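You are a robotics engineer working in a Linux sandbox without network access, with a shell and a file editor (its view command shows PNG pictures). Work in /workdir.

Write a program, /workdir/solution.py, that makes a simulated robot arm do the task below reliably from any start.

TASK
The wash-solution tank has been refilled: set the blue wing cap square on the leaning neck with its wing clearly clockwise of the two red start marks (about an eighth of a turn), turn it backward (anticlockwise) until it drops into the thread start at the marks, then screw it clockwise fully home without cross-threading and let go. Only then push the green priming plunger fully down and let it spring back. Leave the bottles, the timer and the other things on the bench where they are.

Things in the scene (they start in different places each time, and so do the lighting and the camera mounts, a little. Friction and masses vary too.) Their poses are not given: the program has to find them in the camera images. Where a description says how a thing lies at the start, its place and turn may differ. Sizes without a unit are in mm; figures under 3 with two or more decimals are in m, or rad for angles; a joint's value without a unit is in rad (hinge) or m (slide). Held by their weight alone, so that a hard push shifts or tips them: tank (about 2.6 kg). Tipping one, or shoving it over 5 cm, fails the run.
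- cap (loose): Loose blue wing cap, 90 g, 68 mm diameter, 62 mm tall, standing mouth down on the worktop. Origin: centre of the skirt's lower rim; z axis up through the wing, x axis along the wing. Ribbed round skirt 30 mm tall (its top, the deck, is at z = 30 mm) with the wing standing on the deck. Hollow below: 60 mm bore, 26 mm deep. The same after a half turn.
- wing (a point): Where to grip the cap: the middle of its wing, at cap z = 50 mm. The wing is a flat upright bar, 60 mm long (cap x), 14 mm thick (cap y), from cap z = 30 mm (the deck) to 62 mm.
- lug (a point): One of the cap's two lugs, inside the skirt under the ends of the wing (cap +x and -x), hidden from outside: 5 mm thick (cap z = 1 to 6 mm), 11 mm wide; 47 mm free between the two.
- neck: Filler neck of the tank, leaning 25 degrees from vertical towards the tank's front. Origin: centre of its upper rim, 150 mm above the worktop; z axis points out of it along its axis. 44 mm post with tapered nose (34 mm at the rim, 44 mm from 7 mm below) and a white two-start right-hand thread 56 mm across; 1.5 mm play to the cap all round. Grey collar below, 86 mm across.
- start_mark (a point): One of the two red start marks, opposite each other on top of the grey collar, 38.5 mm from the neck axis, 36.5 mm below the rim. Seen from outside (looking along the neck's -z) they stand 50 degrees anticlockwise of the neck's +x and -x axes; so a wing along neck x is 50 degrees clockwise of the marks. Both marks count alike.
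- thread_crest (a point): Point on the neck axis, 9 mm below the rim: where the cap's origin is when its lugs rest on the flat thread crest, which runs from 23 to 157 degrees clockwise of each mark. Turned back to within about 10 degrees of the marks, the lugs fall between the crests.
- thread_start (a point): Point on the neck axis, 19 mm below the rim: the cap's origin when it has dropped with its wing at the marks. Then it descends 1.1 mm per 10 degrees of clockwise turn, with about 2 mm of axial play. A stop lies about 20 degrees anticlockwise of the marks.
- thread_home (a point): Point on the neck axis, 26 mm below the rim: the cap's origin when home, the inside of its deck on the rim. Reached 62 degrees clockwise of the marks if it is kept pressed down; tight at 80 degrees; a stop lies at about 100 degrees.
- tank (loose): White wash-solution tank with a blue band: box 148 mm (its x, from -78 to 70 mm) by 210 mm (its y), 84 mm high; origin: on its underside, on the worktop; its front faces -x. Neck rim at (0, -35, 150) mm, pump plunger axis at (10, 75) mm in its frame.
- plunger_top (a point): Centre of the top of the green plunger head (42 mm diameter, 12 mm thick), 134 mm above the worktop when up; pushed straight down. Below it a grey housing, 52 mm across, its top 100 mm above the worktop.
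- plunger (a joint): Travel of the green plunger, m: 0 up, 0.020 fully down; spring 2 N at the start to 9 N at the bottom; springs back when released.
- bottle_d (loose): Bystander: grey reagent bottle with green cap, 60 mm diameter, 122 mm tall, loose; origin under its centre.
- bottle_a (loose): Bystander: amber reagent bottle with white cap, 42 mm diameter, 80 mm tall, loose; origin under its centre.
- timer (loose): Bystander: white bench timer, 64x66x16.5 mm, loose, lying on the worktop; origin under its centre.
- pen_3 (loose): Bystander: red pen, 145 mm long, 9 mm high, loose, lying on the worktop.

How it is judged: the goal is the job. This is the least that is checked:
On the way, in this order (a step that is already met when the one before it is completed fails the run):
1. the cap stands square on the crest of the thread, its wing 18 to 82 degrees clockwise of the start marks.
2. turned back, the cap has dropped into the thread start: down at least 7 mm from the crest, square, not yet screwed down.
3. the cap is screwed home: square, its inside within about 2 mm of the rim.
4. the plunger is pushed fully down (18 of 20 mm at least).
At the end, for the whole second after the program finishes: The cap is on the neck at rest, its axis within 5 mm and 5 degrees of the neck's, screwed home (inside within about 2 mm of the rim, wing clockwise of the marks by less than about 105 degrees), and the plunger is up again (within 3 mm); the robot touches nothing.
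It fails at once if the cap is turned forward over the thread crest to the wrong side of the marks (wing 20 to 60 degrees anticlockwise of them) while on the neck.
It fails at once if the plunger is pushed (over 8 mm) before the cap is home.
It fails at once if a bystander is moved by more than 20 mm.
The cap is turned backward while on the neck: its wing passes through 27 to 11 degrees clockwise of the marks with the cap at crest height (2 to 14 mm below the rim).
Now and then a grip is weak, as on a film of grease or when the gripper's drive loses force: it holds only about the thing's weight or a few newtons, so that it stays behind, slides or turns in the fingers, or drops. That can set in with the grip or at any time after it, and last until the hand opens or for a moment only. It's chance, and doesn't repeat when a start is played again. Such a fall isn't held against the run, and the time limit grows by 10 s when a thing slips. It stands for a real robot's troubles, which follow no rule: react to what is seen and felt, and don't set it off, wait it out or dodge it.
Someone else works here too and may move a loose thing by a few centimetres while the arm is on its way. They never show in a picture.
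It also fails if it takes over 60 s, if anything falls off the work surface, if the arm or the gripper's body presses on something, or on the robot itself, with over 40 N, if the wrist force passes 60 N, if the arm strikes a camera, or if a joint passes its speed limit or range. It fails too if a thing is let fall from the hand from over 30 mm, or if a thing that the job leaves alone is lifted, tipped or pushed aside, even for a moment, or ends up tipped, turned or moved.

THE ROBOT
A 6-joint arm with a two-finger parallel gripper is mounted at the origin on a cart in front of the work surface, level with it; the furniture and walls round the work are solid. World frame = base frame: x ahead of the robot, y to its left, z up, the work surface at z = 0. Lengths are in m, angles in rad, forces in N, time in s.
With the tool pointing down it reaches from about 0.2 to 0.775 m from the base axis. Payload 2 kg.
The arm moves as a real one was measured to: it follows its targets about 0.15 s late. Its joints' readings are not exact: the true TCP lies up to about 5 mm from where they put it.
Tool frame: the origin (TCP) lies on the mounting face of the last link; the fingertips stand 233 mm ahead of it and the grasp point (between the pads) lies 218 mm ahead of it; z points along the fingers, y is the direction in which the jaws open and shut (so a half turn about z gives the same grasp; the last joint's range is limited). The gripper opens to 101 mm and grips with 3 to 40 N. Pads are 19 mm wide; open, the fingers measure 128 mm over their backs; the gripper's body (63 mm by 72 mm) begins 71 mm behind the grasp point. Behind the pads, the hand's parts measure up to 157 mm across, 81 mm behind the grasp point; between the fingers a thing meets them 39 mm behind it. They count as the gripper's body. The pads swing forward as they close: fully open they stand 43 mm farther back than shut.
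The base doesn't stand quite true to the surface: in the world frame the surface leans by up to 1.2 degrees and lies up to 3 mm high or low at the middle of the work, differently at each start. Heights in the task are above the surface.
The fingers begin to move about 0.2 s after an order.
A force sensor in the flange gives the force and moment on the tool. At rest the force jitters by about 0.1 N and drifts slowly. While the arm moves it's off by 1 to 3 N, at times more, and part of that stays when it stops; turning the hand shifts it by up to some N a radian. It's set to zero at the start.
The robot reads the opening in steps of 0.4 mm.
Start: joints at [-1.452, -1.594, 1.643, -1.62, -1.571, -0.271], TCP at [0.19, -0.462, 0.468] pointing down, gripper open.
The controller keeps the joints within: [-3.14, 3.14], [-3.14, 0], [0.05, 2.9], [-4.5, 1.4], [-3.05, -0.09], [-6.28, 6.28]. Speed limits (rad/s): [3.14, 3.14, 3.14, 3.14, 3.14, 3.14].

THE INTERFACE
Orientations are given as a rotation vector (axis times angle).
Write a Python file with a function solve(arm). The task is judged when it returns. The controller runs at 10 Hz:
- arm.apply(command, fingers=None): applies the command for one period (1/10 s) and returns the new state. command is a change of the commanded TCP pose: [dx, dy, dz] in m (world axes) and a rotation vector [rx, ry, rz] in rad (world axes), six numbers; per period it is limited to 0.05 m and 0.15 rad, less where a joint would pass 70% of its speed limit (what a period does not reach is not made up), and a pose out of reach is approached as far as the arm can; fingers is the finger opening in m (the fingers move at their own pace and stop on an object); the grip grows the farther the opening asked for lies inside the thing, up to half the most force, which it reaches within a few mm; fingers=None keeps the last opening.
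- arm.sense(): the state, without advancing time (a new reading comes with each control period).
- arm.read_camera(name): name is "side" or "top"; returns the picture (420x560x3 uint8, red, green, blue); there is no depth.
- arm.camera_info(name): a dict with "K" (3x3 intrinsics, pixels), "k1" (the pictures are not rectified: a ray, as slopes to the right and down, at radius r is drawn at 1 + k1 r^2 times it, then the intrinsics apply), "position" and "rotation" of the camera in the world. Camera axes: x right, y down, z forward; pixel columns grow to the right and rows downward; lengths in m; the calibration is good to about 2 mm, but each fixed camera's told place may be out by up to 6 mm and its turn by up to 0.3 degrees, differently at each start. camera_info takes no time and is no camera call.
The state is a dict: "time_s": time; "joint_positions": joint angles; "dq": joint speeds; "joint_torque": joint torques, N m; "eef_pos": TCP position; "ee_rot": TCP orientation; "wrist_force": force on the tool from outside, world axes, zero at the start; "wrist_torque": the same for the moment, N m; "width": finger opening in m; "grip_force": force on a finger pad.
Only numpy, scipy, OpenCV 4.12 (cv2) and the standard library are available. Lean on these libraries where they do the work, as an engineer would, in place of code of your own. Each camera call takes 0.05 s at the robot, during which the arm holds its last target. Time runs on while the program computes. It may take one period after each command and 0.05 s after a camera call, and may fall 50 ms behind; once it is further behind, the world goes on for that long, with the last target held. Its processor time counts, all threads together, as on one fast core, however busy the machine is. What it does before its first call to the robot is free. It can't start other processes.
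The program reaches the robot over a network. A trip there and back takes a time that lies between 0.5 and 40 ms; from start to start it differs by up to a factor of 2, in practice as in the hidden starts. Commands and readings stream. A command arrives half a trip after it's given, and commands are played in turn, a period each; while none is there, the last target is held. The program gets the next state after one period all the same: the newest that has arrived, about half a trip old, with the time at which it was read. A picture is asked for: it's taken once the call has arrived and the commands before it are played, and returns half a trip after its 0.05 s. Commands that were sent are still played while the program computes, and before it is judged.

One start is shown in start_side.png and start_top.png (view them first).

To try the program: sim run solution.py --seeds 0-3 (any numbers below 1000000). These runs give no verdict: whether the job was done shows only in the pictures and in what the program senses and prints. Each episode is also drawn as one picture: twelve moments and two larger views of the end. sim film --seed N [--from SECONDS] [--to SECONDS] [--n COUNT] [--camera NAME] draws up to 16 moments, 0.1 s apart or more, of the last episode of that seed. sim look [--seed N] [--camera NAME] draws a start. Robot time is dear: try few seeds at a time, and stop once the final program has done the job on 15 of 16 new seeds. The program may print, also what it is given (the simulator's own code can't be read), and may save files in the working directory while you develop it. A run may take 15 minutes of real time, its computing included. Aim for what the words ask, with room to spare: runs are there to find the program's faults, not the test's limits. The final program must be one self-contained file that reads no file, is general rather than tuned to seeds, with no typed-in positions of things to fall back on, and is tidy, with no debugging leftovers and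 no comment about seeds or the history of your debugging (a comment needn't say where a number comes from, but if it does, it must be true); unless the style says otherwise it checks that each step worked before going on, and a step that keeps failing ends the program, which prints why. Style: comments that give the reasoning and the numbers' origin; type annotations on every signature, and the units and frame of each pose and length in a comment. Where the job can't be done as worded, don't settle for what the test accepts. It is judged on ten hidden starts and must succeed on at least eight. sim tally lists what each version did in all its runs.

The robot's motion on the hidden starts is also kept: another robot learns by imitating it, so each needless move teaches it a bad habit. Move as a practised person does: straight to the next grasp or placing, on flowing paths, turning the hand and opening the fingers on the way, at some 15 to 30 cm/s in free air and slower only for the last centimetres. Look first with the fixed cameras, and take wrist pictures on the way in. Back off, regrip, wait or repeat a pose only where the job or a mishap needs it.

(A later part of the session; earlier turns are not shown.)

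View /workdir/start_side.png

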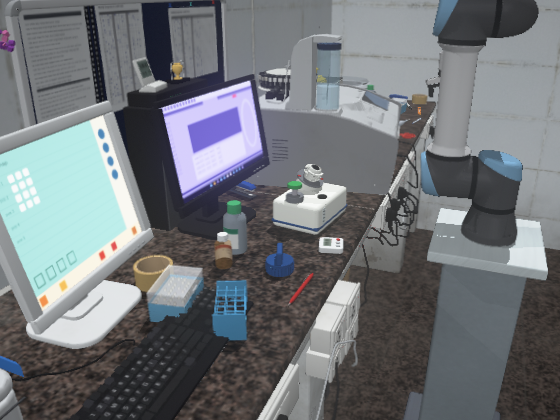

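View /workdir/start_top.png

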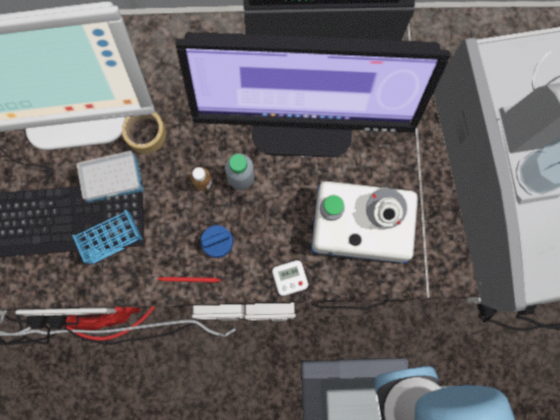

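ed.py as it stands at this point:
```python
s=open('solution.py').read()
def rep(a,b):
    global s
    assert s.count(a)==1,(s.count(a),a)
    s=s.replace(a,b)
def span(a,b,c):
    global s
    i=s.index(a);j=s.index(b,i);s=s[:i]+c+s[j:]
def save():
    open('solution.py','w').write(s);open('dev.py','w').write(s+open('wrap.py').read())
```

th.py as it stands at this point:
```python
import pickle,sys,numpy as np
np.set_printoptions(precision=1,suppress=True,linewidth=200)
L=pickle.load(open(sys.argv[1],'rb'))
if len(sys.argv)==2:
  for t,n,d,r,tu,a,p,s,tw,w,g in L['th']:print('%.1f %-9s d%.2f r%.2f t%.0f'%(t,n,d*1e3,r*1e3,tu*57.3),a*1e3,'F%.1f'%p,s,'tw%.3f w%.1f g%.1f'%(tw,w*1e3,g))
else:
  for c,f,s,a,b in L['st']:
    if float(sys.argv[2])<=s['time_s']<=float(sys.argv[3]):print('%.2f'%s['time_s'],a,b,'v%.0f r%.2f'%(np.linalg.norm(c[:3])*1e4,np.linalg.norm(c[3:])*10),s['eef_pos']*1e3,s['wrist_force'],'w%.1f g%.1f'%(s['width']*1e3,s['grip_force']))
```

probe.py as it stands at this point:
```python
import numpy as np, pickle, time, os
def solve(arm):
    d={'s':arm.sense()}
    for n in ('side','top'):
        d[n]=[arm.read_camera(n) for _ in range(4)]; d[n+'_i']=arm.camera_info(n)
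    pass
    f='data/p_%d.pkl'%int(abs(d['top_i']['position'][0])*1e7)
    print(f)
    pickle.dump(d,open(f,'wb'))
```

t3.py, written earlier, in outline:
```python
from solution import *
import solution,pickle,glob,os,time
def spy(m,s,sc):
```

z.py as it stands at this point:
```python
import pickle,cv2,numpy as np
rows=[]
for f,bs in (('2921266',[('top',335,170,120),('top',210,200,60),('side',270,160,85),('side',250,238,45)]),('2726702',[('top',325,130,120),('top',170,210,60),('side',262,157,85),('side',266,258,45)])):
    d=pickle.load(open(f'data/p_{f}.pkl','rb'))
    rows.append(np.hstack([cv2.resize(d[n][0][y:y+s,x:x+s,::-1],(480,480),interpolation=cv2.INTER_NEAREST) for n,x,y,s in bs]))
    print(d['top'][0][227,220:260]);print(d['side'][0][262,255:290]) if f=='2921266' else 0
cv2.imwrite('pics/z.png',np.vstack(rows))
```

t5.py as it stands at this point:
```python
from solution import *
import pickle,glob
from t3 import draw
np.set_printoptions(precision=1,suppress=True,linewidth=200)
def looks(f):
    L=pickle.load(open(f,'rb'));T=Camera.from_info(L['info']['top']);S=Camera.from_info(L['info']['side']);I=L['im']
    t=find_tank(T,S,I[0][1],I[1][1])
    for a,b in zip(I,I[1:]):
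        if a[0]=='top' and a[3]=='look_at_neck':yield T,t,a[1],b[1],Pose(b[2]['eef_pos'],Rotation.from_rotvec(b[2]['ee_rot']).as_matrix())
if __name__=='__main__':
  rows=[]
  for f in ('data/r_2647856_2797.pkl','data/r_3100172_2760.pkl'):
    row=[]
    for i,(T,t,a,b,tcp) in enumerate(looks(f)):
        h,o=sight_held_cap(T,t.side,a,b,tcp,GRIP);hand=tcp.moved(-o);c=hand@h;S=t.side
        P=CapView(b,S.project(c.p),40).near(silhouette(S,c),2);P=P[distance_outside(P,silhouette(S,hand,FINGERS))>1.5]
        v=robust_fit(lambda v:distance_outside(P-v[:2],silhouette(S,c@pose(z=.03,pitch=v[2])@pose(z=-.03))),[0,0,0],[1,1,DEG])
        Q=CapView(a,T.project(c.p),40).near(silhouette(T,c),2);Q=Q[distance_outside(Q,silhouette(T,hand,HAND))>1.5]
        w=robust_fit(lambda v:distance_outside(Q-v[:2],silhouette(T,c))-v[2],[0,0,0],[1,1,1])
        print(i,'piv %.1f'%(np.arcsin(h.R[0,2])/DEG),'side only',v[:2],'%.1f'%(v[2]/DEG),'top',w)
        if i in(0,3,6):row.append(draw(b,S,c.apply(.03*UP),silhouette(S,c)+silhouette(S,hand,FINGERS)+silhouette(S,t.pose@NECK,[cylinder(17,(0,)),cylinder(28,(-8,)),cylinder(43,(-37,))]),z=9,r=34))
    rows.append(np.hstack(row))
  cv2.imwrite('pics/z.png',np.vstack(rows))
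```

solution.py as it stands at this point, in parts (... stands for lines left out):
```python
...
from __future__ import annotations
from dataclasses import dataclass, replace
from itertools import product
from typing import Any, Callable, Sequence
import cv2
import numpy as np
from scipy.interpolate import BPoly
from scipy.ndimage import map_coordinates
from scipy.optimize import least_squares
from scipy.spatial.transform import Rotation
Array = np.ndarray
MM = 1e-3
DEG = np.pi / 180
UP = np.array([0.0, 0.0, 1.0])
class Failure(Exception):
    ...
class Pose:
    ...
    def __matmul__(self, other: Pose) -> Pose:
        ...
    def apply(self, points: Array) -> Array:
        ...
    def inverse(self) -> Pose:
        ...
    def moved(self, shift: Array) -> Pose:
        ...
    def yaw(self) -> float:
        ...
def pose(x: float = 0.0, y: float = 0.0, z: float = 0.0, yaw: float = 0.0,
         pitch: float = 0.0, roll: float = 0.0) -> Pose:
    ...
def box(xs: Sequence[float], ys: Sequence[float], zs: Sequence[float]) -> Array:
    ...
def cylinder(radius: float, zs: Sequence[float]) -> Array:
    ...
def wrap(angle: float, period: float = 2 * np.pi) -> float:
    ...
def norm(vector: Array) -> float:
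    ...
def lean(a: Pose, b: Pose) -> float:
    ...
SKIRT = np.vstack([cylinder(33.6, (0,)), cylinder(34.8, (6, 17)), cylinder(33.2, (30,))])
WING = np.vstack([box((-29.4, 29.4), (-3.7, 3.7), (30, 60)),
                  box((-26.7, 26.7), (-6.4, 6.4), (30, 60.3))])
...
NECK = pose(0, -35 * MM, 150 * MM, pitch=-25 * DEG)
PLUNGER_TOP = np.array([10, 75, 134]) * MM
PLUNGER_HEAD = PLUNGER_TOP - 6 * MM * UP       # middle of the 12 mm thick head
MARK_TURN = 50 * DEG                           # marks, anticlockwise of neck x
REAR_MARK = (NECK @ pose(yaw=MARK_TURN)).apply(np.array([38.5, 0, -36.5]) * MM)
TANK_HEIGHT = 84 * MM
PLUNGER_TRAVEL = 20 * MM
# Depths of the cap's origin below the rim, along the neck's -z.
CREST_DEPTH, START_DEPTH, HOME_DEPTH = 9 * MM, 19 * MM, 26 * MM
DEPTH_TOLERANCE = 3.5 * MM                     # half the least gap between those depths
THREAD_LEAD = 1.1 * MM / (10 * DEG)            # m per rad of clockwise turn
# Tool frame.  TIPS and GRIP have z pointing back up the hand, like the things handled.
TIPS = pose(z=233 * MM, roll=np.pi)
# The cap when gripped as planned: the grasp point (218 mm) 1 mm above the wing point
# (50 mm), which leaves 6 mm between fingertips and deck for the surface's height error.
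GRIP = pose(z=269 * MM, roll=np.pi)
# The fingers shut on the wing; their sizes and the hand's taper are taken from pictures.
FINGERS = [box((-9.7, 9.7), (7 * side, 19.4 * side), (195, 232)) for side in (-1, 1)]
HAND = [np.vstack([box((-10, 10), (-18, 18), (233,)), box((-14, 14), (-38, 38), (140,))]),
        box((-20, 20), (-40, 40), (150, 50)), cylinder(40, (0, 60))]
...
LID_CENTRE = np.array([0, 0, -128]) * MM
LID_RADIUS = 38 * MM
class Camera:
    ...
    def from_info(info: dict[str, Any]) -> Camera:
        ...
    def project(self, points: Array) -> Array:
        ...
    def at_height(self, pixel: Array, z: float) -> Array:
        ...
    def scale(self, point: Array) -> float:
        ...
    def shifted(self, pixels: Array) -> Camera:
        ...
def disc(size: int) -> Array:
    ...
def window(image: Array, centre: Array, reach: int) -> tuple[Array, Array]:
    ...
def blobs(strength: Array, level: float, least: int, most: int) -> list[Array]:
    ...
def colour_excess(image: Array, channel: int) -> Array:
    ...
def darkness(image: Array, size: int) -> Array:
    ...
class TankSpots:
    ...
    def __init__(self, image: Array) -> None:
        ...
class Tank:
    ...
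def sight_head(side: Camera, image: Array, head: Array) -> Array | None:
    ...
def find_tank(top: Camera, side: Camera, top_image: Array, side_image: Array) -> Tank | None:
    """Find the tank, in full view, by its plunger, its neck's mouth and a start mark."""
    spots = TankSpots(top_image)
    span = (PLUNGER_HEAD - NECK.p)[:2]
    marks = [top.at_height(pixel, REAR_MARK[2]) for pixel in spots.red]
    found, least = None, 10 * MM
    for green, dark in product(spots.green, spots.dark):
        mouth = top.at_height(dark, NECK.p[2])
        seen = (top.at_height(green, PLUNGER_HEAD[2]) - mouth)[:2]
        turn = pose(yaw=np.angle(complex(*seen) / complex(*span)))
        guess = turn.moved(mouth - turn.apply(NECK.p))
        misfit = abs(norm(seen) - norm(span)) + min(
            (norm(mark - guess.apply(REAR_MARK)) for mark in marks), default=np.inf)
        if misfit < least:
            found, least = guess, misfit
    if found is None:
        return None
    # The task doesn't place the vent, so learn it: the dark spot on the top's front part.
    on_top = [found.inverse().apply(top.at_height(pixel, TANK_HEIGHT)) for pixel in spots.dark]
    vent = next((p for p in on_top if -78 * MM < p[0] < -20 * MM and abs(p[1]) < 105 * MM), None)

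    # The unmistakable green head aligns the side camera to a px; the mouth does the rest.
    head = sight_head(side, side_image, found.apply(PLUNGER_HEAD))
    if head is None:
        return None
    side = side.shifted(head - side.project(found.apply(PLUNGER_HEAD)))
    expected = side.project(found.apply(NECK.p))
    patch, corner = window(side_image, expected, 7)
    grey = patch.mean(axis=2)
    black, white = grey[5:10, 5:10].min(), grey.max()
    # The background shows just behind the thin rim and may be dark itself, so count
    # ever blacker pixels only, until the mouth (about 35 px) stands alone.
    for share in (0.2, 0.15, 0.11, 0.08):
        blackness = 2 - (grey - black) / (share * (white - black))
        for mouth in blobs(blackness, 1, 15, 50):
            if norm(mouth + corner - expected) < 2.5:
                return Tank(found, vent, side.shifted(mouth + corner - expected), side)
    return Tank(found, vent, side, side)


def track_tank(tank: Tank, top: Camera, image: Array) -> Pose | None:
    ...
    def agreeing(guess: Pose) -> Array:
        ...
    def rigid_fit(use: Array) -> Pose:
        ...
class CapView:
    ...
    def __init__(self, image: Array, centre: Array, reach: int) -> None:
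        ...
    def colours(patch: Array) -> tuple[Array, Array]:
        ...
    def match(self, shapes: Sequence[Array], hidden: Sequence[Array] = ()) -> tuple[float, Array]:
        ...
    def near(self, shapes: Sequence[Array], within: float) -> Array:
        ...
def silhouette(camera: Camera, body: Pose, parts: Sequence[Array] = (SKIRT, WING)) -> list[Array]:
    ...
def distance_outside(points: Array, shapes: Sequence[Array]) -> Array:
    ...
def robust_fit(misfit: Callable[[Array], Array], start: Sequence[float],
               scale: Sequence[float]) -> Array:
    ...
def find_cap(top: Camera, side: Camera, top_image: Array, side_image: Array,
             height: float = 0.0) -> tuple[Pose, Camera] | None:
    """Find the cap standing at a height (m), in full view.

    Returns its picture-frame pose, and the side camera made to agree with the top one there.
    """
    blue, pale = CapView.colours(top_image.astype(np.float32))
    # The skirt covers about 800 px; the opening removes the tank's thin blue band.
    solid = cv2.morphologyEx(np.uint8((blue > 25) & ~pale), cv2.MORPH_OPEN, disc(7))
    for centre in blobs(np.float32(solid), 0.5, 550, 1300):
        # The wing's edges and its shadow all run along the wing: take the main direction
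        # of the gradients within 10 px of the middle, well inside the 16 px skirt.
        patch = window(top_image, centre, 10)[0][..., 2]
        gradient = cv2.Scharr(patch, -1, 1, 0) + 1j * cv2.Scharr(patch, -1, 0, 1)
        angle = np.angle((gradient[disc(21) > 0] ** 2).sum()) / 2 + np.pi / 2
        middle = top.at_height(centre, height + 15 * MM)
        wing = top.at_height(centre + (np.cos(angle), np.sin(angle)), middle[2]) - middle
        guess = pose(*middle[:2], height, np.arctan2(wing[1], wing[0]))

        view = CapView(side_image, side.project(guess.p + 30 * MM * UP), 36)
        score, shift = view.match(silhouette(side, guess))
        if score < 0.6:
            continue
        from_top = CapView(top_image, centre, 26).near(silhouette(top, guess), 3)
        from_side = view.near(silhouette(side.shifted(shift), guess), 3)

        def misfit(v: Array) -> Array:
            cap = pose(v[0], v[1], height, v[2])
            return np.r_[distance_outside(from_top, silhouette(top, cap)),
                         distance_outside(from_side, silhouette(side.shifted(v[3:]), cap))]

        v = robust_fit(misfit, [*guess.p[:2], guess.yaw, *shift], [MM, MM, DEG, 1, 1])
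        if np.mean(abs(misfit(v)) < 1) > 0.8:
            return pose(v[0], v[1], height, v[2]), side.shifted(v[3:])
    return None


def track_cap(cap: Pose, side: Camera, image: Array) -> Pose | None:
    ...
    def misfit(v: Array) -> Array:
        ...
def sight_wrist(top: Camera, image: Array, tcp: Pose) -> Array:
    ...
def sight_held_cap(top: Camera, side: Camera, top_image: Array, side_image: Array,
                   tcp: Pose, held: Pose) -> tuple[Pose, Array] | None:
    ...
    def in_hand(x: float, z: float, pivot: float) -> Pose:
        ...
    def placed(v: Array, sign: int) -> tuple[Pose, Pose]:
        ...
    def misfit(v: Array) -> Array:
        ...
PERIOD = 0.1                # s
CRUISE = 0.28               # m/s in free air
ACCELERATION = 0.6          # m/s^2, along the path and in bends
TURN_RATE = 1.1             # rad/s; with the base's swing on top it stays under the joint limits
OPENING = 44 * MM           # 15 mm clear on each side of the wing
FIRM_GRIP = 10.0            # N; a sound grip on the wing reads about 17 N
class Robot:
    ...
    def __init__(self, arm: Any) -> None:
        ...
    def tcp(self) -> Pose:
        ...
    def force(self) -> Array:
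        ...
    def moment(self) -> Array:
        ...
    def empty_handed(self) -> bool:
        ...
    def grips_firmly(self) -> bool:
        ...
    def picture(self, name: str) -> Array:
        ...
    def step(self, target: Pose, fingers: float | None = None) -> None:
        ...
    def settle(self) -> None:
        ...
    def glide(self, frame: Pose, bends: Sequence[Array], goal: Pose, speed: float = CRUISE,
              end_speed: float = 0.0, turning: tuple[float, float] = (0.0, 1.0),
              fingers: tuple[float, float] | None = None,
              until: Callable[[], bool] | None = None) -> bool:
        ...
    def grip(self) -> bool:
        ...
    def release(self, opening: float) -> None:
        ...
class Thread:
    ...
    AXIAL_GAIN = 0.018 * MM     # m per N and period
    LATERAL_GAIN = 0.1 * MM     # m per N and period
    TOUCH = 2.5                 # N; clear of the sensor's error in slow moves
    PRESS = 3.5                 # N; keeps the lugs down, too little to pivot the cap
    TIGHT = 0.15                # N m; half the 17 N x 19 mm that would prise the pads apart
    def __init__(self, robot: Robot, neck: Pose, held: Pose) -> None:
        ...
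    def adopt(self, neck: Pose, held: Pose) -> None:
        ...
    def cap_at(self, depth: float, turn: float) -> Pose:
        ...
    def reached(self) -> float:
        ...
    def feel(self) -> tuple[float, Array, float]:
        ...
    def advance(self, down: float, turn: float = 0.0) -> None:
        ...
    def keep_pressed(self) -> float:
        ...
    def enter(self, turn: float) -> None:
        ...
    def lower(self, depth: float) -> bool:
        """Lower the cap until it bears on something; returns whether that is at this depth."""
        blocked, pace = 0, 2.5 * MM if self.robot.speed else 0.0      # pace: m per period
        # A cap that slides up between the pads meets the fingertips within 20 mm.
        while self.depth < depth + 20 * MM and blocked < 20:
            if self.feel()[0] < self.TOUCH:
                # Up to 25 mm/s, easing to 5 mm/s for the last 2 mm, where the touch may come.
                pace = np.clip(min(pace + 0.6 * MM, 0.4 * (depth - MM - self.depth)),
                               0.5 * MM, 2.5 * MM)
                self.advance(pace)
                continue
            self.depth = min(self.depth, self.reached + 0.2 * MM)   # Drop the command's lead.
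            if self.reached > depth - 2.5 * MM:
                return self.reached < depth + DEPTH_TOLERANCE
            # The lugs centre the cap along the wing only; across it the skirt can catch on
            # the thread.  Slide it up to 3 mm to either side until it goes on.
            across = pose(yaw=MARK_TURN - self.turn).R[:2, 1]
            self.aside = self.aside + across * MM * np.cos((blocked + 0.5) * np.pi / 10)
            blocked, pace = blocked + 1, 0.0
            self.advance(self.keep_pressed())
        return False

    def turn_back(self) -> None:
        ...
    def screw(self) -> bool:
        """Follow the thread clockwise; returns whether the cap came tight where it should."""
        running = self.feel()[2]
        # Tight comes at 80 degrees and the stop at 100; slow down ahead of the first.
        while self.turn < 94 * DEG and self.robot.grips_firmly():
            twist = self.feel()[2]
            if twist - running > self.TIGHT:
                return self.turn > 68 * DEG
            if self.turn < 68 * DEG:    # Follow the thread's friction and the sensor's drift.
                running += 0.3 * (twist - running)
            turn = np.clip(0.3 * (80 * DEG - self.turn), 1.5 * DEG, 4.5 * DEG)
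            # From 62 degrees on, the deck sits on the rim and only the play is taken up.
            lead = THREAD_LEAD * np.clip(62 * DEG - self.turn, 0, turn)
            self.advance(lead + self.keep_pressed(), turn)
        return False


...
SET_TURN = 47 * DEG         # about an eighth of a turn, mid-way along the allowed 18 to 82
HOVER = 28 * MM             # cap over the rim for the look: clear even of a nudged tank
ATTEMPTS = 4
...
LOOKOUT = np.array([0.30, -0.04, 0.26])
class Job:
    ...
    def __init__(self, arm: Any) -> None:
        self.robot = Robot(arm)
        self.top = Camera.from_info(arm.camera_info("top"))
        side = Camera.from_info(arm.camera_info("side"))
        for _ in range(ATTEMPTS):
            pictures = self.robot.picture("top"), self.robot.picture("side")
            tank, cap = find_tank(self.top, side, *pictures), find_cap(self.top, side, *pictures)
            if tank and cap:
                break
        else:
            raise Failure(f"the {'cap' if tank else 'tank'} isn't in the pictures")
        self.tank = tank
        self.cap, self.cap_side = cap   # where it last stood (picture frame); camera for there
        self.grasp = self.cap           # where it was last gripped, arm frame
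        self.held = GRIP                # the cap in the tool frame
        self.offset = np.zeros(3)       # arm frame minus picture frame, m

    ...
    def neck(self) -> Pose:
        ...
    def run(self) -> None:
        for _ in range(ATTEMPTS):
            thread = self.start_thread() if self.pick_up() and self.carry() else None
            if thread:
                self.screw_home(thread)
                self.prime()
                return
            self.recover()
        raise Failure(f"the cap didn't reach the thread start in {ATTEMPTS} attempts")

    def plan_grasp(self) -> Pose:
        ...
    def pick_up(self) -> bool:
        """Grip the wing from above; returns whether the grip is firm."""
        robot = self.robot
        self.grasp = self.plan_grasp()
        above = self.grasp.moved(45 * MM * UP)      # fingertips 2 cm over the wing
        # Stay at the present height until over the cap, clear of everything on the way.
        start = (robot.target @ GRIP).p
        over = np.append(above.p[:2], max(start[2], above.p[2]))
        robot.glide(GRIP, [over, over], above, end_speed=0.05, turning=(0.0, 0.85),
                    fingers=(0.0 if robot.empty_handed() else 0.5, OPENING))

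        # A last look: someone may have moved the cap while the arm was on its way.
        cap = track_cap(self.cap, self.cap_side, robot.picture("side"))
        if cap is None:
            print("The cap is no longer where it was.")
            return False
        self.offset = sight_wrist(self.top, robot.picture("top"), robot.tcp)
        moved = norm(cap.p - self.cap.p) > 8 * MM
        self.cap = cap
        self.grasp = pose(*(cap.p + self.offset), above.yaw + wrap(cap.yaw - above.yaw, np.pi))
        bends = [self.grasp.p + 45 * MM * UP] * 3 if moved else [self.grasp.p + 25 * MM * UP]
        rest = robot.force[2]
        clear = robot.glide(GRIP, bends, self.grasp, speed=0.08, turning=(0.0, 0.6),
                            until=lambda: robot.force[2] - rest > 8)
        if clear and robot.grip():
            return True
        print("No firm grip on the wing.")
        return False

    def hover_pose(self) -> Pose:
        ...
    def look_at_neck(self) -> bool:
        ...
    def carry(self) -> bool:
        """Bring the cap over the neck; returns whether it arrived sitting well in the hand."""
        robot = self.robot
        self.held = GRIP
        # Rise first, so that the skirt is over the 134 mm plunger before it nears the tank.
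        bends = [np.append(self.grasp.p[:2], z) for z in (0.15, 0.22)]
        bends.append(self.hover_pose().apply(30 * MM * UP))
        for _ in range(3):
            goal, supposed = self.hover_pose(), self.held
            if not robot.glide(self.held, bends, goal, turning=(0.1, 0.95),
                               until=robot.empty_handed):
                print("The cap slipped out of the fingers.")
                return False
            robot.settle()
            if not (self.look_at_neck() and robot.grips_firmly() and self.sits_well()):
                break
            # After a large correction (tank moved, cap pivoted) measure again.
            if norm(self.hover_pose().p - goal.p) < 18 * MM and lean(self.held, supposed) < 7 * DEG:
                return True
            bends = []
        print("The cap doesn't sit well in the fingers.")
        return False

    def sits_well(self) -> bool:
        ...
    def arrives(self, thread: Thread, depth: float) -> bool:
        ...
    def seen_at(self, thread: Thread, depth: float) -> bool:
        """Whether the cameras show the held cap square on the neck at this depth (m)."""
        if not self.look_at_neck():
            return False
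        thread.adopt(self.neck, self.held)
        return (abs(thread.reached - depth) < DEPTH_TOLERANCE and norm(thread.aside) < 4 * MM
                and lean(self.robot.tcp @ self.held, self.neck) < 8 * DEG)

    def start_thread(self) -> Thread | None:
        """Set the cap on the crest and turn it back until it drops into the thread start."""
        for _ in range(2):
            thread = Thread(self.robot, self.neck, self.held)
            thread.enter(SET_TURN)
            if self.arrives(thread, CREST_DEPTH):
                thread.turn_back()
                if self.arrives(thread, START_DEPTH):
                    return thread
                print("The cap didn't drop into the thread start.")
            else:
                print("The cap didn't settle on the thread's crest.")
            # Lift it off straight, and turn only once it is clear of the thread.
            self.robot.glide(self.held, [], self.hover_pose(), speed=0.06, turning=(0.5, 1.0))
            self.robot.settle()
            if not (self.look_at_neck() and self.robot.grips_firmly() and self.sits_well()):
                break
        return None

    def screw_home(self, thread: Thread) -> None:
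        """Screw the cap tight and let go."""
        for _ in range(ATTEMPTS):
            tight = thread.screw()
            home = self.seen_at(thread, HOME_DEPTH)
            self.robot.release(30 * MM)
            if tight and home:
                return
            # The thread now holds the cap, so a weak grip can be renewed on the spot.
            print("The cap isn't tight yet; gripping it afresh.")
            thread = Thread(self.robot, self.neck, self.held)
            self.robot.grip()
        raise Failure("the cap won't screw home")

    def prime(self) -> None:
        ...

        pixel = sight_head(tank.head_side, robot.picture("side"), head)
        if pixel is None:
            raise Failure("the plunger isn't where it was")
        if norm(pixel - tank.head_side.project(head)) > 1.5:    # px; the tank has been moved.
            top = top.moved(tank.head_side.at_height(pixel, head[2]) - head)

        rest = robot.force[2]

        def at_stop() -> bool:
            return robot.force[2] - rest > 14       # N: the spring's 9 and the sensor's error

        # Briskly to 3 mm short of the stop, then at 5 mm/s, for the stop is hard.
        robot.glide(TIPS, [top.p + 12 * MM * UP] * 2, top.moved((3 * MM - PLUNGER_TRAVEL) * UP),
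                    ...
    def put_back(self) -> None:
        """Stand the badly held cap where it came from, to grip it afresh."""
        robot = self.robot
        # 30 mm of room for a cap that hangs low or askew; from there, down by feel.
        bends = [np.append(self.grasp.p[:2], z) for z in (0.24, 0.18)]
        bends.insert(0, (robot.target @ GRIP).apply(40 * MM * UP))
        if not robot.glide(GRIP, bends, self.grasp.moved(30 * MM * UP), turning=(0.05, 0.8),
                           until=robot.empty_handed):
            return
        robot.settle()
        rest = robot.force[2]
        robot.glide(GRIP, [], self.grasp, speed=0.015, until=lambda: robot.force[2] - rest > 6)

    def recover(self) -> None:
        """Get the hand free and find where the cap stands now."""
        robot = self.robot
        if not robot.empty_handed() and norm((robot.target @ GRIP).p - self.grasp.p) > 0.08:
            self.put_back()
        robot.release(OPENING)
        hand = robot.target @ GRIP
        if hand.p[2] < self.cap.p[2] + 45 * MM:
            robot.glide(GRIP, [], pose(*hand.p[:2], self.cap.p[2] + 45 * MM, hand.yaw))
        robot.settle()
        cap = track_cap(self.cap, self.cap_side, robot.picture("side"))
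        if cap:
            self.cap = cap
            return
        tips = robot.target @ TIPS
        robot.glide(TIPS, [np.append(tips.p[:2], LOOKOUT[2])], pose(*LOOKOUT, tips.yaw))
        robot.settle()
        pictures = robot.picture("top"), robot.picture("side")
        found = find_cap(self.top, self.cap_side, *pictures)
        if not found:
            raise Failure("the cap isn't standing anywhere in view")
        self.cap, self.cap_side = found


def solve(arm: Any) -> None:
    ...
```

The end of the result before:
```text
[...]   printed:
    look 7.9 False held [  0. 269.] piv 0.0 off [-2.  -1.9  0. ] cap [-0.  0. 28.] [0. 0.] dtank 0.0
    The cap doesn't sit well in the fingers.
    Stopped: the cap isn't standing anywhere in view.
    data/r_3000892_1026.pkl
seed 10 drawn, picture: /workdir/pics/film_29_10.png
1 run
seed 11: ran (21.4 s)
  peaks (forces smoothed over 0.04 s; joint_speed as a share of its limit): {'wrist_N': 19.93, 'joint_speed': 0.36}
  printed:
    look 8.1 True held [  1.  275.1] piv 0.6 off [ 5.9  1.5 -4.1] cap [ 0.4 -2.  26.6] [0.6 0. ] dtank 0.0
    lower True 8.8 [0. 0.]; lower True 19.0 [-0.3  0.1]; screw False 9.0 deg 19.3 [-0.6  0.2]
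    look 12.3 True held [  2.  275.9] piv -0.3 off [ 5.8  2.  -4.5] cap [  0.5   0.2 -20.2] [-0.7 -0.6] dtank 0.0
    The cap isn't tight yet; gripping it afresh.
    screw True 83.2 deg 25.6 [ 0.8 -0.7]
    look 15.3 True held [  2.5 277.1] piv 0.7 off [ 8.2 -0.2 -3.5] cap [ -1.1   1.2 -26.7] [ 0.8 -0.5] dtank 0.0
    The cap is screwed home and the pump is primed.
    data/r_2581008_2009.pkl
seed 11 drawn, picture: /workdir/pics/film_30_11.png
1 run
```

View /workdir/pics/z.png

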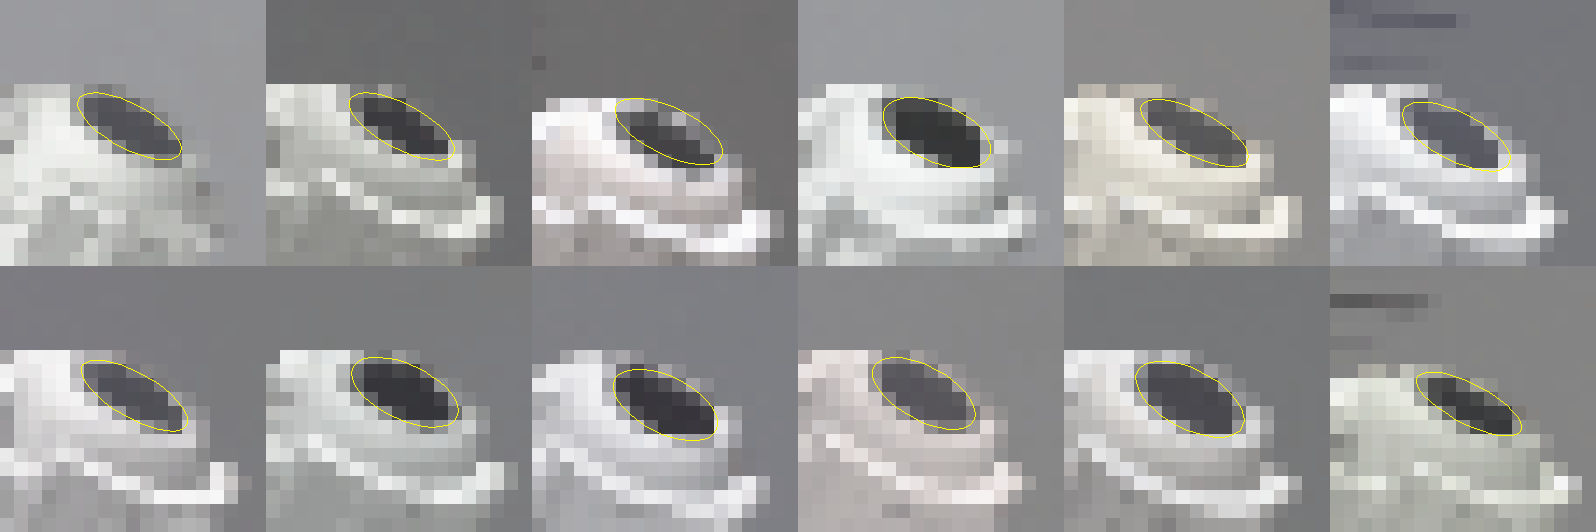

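```bash
cd /workdir; python3 - <<'E'
from ed import *
rep("blobs(blackness, 1, 15, 50)","blobs(blackness, 1, 6, 45)");rep("(about 35 px)","(10 to 30 px)")
save()
E
cat > last.py <<'E'
import pickle,sys,cv2,numpy as np
r=[]
for f in sys.argv[1:]:
    I=pickle.load(open(f,'rb'))['im'];g=lambda n:[i[1] for i in I if i[0]==n][-1]
    r.append(np.hstack([cv2.resize(g('top')[120:330,140:460],(800,525),interpolation=2),cv2.resize(g('side')[150:318,160:416],(800,525),interpolation=2)]))
cv2.imwrite('pics/z.png',np.vstack(r)[...,::-1])
E
python3 last.py data/r_2847610_1025.pkl data/r_3000892_1026.pkl; python3 th.py data/r_2581008_2009.pkl 5 13 | awk 'NR%4==0'
```

View /workdir/pics/z.png

```text
5.36 step grip v0 r0.00 [524.9 337.9 269. ] [2.4 2.8 0.1] w22.0 g0.0
5.76 step glide v147 r0.00 [524.9 337.9 277.1] [ 2.6  1.7 -1.9] w13.3 g17.6
6.16 step glide v274 r0.48 [521.9 329.6 354.7] [ 3.6  2.9 -0.5] w13.3 g17.6
6.56 step glide v316 r1.02 [491.9 258.6 431.7] [2.3 2.7 0. ] w13.3 g17.6
6.96 step glide v274 r0.84 [442.5 150.1 448.7] [ 3.   1.2 -0.2] w13.7 g10.3
7.36 step glide v203 r0.08 [413.4  49.  436.6] [-0.1  1.3 -2. ] w13.7 g10.3
7.76 step settle v0 r0.00 [414.7  -4.8 420.8] [ 0.1  0.4 -0.1] w13.7 g10.3
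8.29 step glide v77 r0.05 [416.   -6.5 417.1] [0.5 0.6 0.3] w13.7 g10.3
8.69 step advance v25 r0.00 [422.6  -4.7 395.6] [ 0.1  1.3 -0.2] w13.7 g10.3
9.09 step advance v5 r0.00 [426.1  -4.5 387.9] [-0.1  0.8 -0.1] w13.7 g10.3
9.49 step advance v5 r0.00 [427.1  -4.4 385.8] [-0.9  1.3  1.3] w13.7 g10.4
9.89 step advance v3 r0.70 [427.2  -4.7 385.6] [-2.5  1.1  3.5] w13.7 g9.7
10.29 step advance v3 r0.70 [427.4  -5.7 385.7] [-0.5  1.7  2.7] w13.7 g9.6
10.69 step advance v3 r0.70 [427.9  -6.5 385.8] [0.3 2.8 0.1] w13.7 g9.2
11.09 step advance v18 r0.00 [428.9  -6.9 384.7] [-0.1  2.2  0. ] w13.7 g9.2
11.49 step advance v5 r0.00 [431.5  -6.8 379.2] [ 0.3  2.4 -0.2] w13.7 g9.2
11.89 step advance v5 r0.00 [432.5  -6.8 377.1] [ 0.1  2.5 -0.2] w13.7 g9.2
12.43 step release v0 r0.00 [432.4  -6.3 375.8] [-0.6  2.3  2.5] w13.7 g9.5
12.82 step grip v0 r0.00 [432.4  -6.3 375.6] [0.8 2.3 0.5] w29.9 g0.0
```

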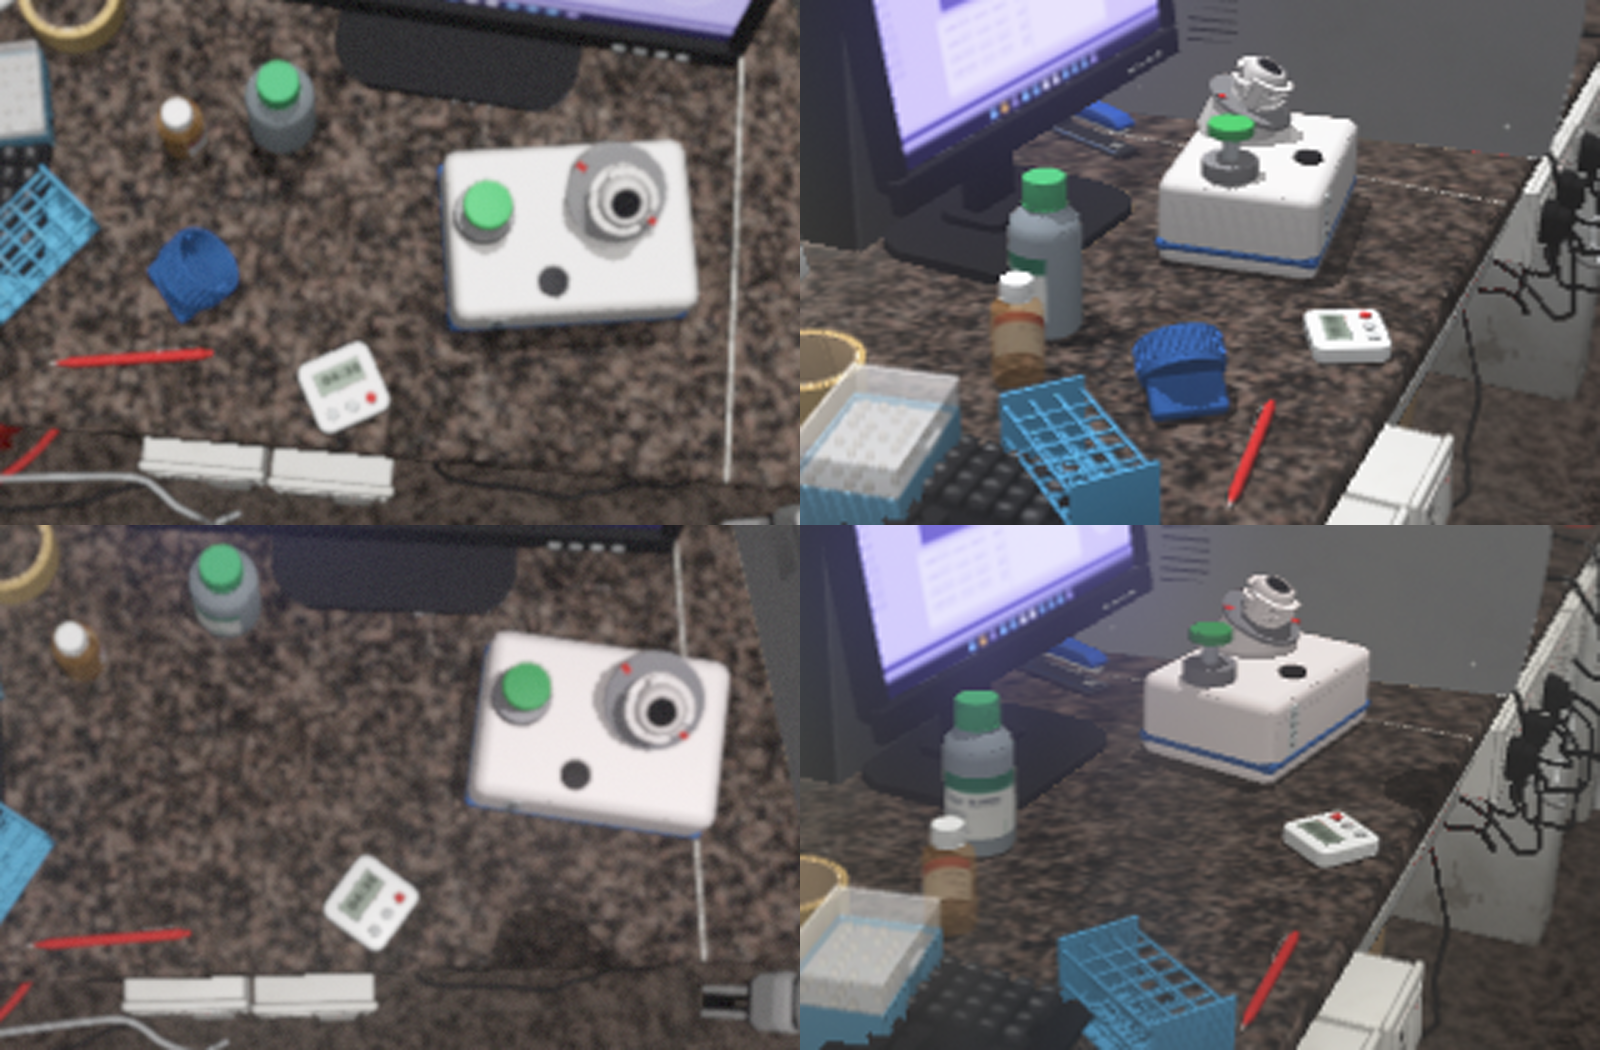

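```bash
cd /workdir; python3 - <<'E'
from ed import *
rep('''        if score < 0.6:
            continue''','''        # The mounts' errors explain a shift of 12 px at most; more means another height.
        if score < 0.5 or norm(shift) > 12:
            continue''')
rep("if np.mean(abs(misfit(v)) < 1) > 0.8:","if np.mean(abs(misfit(v)) < 1) > 0.7:")
rep("while self.depth < depth + 20 * MM and blocked < 20:","while self.depth < depth + 20 * MM and blocked < 20 and not self.robot.empty_handed():")
rep('''speed=0.08, turning=(0.0, 0.6),
                            until''','''speed=0.08, turning=(0.0, 0.6),
                            fingers=(0.92, 0.0), until''')
rep('''        rest = robot.force[2]
        clear = robot.glide''','''        rest = robot.force[2]
        # The fingers answer 0.2 s late, so they are ordered shut just before arriving.
        clear = robot.glide''')
rep('''        for _ in range(3):
            goal, supposed''','''
        def turn_round() -> bool:
            """With a weakening grip, make for the nearer support: the bench or the neck."""
            cap = (robot.tcp @ self.held).p
            nearer_bench = norm(cap - self.grasp.p) < norm(cap - self.neck.p)
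            return robot.empty_handed() or (nearer_bench and not robot.grips_firmly())

        for _ in range(3):
            goal, supposed''')
rep('''turning=(0.1, 0.95),
                               until=robot.empty_handed):
                print("The cap slipped out of the fingers.")''','''turning=(0.1, 0.95), until=turn_round):
                print("The grip on the cap gave way.")''')
rep("self.look_at_neck() and robot.grips_firmly() and","self.look_at_neck() and")
rep("self.look_at_neck() and self.robot.grips_firmly() and","self.look_at_neck() and")
rep('''        thread.adopt(self.neck, self.held)
        return (abs''','''        square = lean(self.robot.tcp @ self.held, self.neck) < 8 * DEG
        thread.adopt(self.neck, self.held)
        if square:
            # The neck squares the cap better than the cameras can tell (4 degrees, with the
            # wing end-on to the side camera), so leave the hand's lean as it is.
            thread.held = self.robot.target.inverse() @ thread.cap_at(thread.depth, thread.turn)
        return (square and abs''')
rep('''DEPTH_TOLERANCE and norm(thread.aside) < 4 * MM
                and lean(self.robot.tcp @ self.held, self.neck) < 8 * DEG)''','''DEPTH_TOLERANCE
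                and norm(thread.aside) < 4 * MM)''')
span('''        for _ in range(ATTEMPTS):
            tight = ''','''        raise Failure("the cap won't screw''','''        for attempt in range(ATTEMPTS):
            if attempt:
                # The thread now holds the cap, so a weak grip can be renewed on the spot.
                print("The cap isn't tight yet; gripping it afresh.")
                thread = Thread(self.robot, thread.neck, thread.held)
                self.robot.grip()
            tight = thread.screw()
            felt_home = tight and abs(thread.reached - HOME_DEPTH) < 2 * MM
            home = felt_home or self.seen_at(thread, HOME_DEPTH)
            self.robot.release(30 * MM)
            if tight and home:
                return
''')
rep('''            self.advance(lead + self.keep_pressed(), turn)
        return False''','''            self.advance(lead + self.keep_pressed(), turn)
        return self.robot.grips_firmly()    # A firm grip has carried it well past tight.''')
rep("self.turn < 94 * DEG","self.turn < 92 * DEG")
rep('''        found = find_cap(self.top, self.cap_side, *pictures)
''','''        found = (find_cap(self.top, self.cap_side, *pictures)
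                 or find_cap(self.top, self.tank.side, *pictures, TANK_HEIGHT))
''')
span("        # 30 mm of room","        rest = robot.force[2]\n        robot.glide(GRIP, [], self.grasp",'''        hand = robot.target @ GRIP
        # 25 mm of room for a cap that hangs low or askew; from there, down by feel.
        above = self.grasp.moved(25 * MM * UP)
        if hand.p[2] > above.p[2]:
            # From afar, arch over the plunger as on the way out.
            over = np.append(above.p[:2], hand.p[2] + 0.15 * norm((hand.p - above.p)[:2]))
            bends = [np.append(hand.p[:2], over[2]), over, over]
            if not robot.glide(GRIP, bends, above, turning=(0.05, 0.8), until=robot.empty_handed):
                return
        robot.settle()
''')
rep('''        if not robot.empty_handed() and norm((robot.target @ GRIP).p - self.grasp.p) > 0.08:
            self.put_back()
''','')
span("            thread = self.start_thread() if","            self.recover()",'''            if self.pick_up():
                if self.carry() and (thread := self.start_thread()):
                    self.screw_home(thread)
                    self.prime()
                    return
                if not self.robot.empty_handed():
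                    self.put_back()
''')
save()
E
sed -i 's/range(4)/range(1)/; s#data/p_#data/q_#' probe.py; sim run probe.py --seeds 100-135 | tail -1
cat > t9.py <<'E'
from t5 import *
from t3 import spy
for f in sorted(glob.glob('data/q_*.pkl')):
    d=pickle.load(open(f,'rb'));T=Camera.from_info(d['top_i']);S=Camera.from_info(d['side_i']);a,b=d['top'][0],d['side'][0]
    t=find_tank(T,S,a,b);r=find_cap(T,S,a,b);q=spy.r
    if not(t and r):print(f,'FAIL',t is None,r is None,q);continue
    c,s=r;c2=track_cap(pose(*(c.p+[.02,-.02,0]),c.yaw+.4),s,b)
    print(f[7:-4],t.pose.p[:2]/MM,round(t.pose.yaw/DEG),t.vent[:2]/MM,t.side.K[:2,2]-t.head_side.K[:2,2],c.p[:2]/MM,s.K[:2,2]-S.K[:2,2],q[:9],spy.r[:8],c2 and ((c2.p-c.p)[:2]/MM,round(wrap(c2.yaw-c.yaw,np.pi)/DEG,1)))
L=pickle.load(open('data/r_2847610_1025.pkl','rb'));I=L['im'];spy.r=0
print(find_cap(Camera.from_info(L['info']['top']),Camera.from_info(L['info']['side']),I[-2][1],I[-1][1]),spy.r)
for f,t in(('2847610_1025',3.9),('2767602_2354',3.5),('2726702_1908',3.8),('2647856_2797',2.8)):
    L=pickle.load(open(f'data/r_{f}.pkl','rb'));g=next(s[2] for s in L['st'] if s[2]['grip_force']>5)
    print(norm(min(L['st'],key=lambda s:abs(s[2]['time_s']-t))[2]['eef_pos']-g['eef_pos']),L['im'][2][2]['time_s'],t)
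E
OMP_NUM_THREADS=1 python3 t9.py
```

```text
36 run
2406789 [580.7  19.8] 4 [-48.5  19.7] [0.4 0.6] [492.6 389.3] [-1.6 -0.4] 183 1.0 0 92 1.0 0 (array([-0.,  0.]), -0.5)
2426789 [581.4  56. ] 2 [-49.4  19.1] [0.6 0.4] [423.7 404.3] [-3.9 -4.9] 189 1.0 0 98 1.0 0 (array([-0.,  0.]), 0.0)
2446800 [526.2   7.1] 10 [-48.6  19.2] [ 0.4 -0. ] [489.  438.3] [0.5 0.1] 174 1.0 0 86 1.0 0 (array([-0.,  0.]), -0.1)
2460782 [582.8 105. ] -6 [-48.8  20. ] [0.4 0.5] [495.3 307.1] [-1.6  0.7] 184 0.93  94 0.88  (array([-0. ,  0.1]), -1.1)
2534224 [510.7 139.3] -14 [-48.8  19.5] [0.2 0.3] [479.2 389.1] [ 3.9 -2. ] 179 1.0 0 90 1.0 - (array([ 0., -0.]), 0.0)
2595151 [520.8  52.1] 3 [-49.4  20.5] [0.1 0.4] [469.4 360.4] [1.5 1. ] 176 1.0 0 87 1.0 0 (array([-0.,  0.]), -0.1)
2597324 [534.7  43.1] -9 [-49.6  19.8] [0.2 0.1] [531.6 312.5] [-3.7  2.2] 179 1.0 0 90 1.0 0 (array([-0. ,  0.1]), 0.8)
2597837 [575.2  71. ] 9 [-49.7  19.2] [ 0.7 -0.4] [508.8 296.9] [-1.8  2.9] 175 0.99  86 0.98  (array([-0.1,  0.1]), 0.2)
2631707 [522.1   8.8] 9 [-49.5  19.4] [ 0.8 -0.1] [558.2 292.9] [-4.   1.3] 177 1.0 0 87 0.95  (array([0.2, 0.2]), -9.6)
2632781 [556.2 102. ] 8 [-50.1  19.6] [0.3 0.1] [564.3 413.3] [-1.1 -2.6] 168 1.0 - 80 1.0 0 (array([-0.,  0.]), 0.1)
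2647372 [582.7  46.7] 2 [-49.   19.6] [-0.2  0.5] [523.9 412.1] [ 2.3 -0.2] 180 1.0 0 91 1.0 0 (array([-0.,  0.]), 0.2)
2661464 [580.1  68.1] 10 [-49.3  20.1] [0.1 0.4] [500.1 345.6] [1.8 2.2] 180 1.0 0 90 1.0 - (array([ 0., -0.]), -0.5)
2711193 [595.7  43.2] 9 [-50.5  19.9] [0.3 0.1] [433.6 400.3] [ 0.5 -0.4] 178 1.0 0 90 1.0 0 (array([-0.,  0.]), -0.0)
2757341 [546.5  95.7] 1 [-50.2  18.7] [ 0.9 -0.6] [457.2 334.5] [-2.1  3.1] 176 1.0 0 88 1.0 0 (array([-0. ,  0.1]), 0.0)
2758489 [579.1  90.7] 4 [-50.4  19.3] [0.4 0. ] [432.7 375.3] [-2.9  2.4] 181 1.0 - 93 1.0 0 (array([-0. ,  0.1]), -0.2)
2771959 [532.7  36.7] 7 [-50.2  19.3] [ 0.4 -0.2] [448.5 326.2] [-2.2  1.6] 178 1.0 0 90 1.0 0 (array([-0. ,  0.1]), -0.4)
2779936 [551.1  37.7] -10 [-49.1  20.2] [0.  0.4] [452.5 404.3] [ 2.5 -1.5] 185 1.0 0 94 1.0 0 (array([ 0., -0.]), -0.1)
2780559 [531.1  69.6] -5 [-49.2  19.8] [ 0.2 -0.1] [558.  421.7] [1.2 0.9] 156 0.99  66 1.0 0 (array([-0. ,  0.1]), -0.4)
2799635 [560.4 117.3] 10 [-49.8  20.2] [0.5 0.6] [556.5 387.5] [-0.9 -0.6] 182 1.0 0 91 1.0 0 (array([-0.,  0.]), 0.6)
2804333 [565.4  -8. ] 5 [-49.5  19.8] [0.4 0.6] [495.8 366.8] [-0.4 -1.1] 181 1.0 0 93 1.0 - (array([ 0., -0.]), 0.2)
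2812078 [555.4  57.9] -3 [-49.8  20.1] [0.4 0.4] [497.1 448.5] [-0.1 -0.8] 156 0.95  60 1.0 0 (array([-0. ,  0.1]), -0.0)
2819388 [572.   21.5] 0 [-49.9  20.6] [0.1 0.6] [456.6 354.7] [ 1.7 -2. ] 181 1.0 0 91 1.0 - (array([ 0. , -0.1]), 0.1)
2844846 [552.3 109.7] 7 [-49.6  20.2] [-0.  -0.1] [480.3 430.6] [4.5 0.6] 187 1.0 0 98 1.0 - (array([-0., -0.]), 0.0)
2851167 [562.6  84.1] 13 [-50.2  21.6] [0.6 0.4] [515.2 421.1] [ 0.7 -3.3] 174 1.0 0 85 1.0 - (array([-0., -0.]), 1.1)
2854470 [543.   98.1] 9 [-50.   19.5] [0.4 0.2] [496.8 309.1] [-0.3  0.4] 176 0.97  88 0.93  (array([-0.,  0.]), 0.0)
2858688 [526.  142.4] -7 [-50.1  20.2] [0.4 0.4] [479.9 405.5] [ 3.8 -3.2] 183 1.0 0 94 1.0 - (array([ 0., -0.]), 0.1)
2915490 [564.1 142.5] 12 [-50.2  20.2] [-0.4  0.3] [481.4 352.3] [ 5.  -3.2] 185 0.96  97 0.94  (array([ 0., -0.]), -0.0)
2930979 [537.3  98.9] -14 [-50.   19.9] [0. 0.] [464.8 364.3] [-1.  1.] 183 1.0 0 92 1.0 0 (array([-0.,  0.]), 0.5)
2968949 [528.6   1.8] 0 [-49.7  20.1] [-0.2  0.4] [483.5 459.2] [ 4.5 -2.9] 174 1.0 0 85 1.0 - (array([ 0., -0.]), -0.1)
2979581 [529.3 105.1] -4 [-50.  19.] [ 0.4 -0.3] [457.7 422.1] [-0.4 -0.3] 186 1.0 0 94 1.0 0 (array([-0.,  0.]), 0.0)
3002194 [561.8  18.7] -10 [-49.6  21.1] [-0.3  0.5] [467.9 404.8] [0.7 0.8] 160 1.0 0 73 1.0 - (array([ 0., -0.]), -0.3)
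3007633 [567.4  50.5] 5 [-49.3  19.5] [ 0.1 -0. ] [510.3 380.7] [-1.2 -1.7] 160 1.0 0 69 1.0 0 (array([-0. ,  0.1]), 0.1)
3044529 [583.9  45.1] -3 [-49.7  19.1] [ 0.4 -0.5] [495.8 389.7] [-2.6  3.4] 180 1.0 0 90 1.0 0 (array([-0. ,  0.1]), -0.1)
3079176 [537.4  -2.5] 3 [-49.7  20.1] [0.  0.8] [555.  450.2] [ 0.2 -2.3] 161 1.0 0 72 1.0 0 (array([-0.,  0.]), -0.6)
3091783 [532.2  42. ] 9 [-50.2  20.1] [0.1 0.4] [518.4 435.1] [5.6 3.9] 177 1.0 0 88 1.0 0 (array([-0. ,  0.1]), 0.0)
3136039 [545.2  36.3] 8 [-50.  20.] [0.3 0.3] [483.1 432.1] [-0.4  2.3] 149 1.0 0 58 1.0 0 (array([-0.,  0.]), 0.6)
None 171 0.55 0.58 0.91
0.13956411174263733 4.3917 3.9
0.1473567574176506 4.025 3.5
0.15634241698151644 4.4167 3.8
0.27965149308867365 4.0 2.8
```

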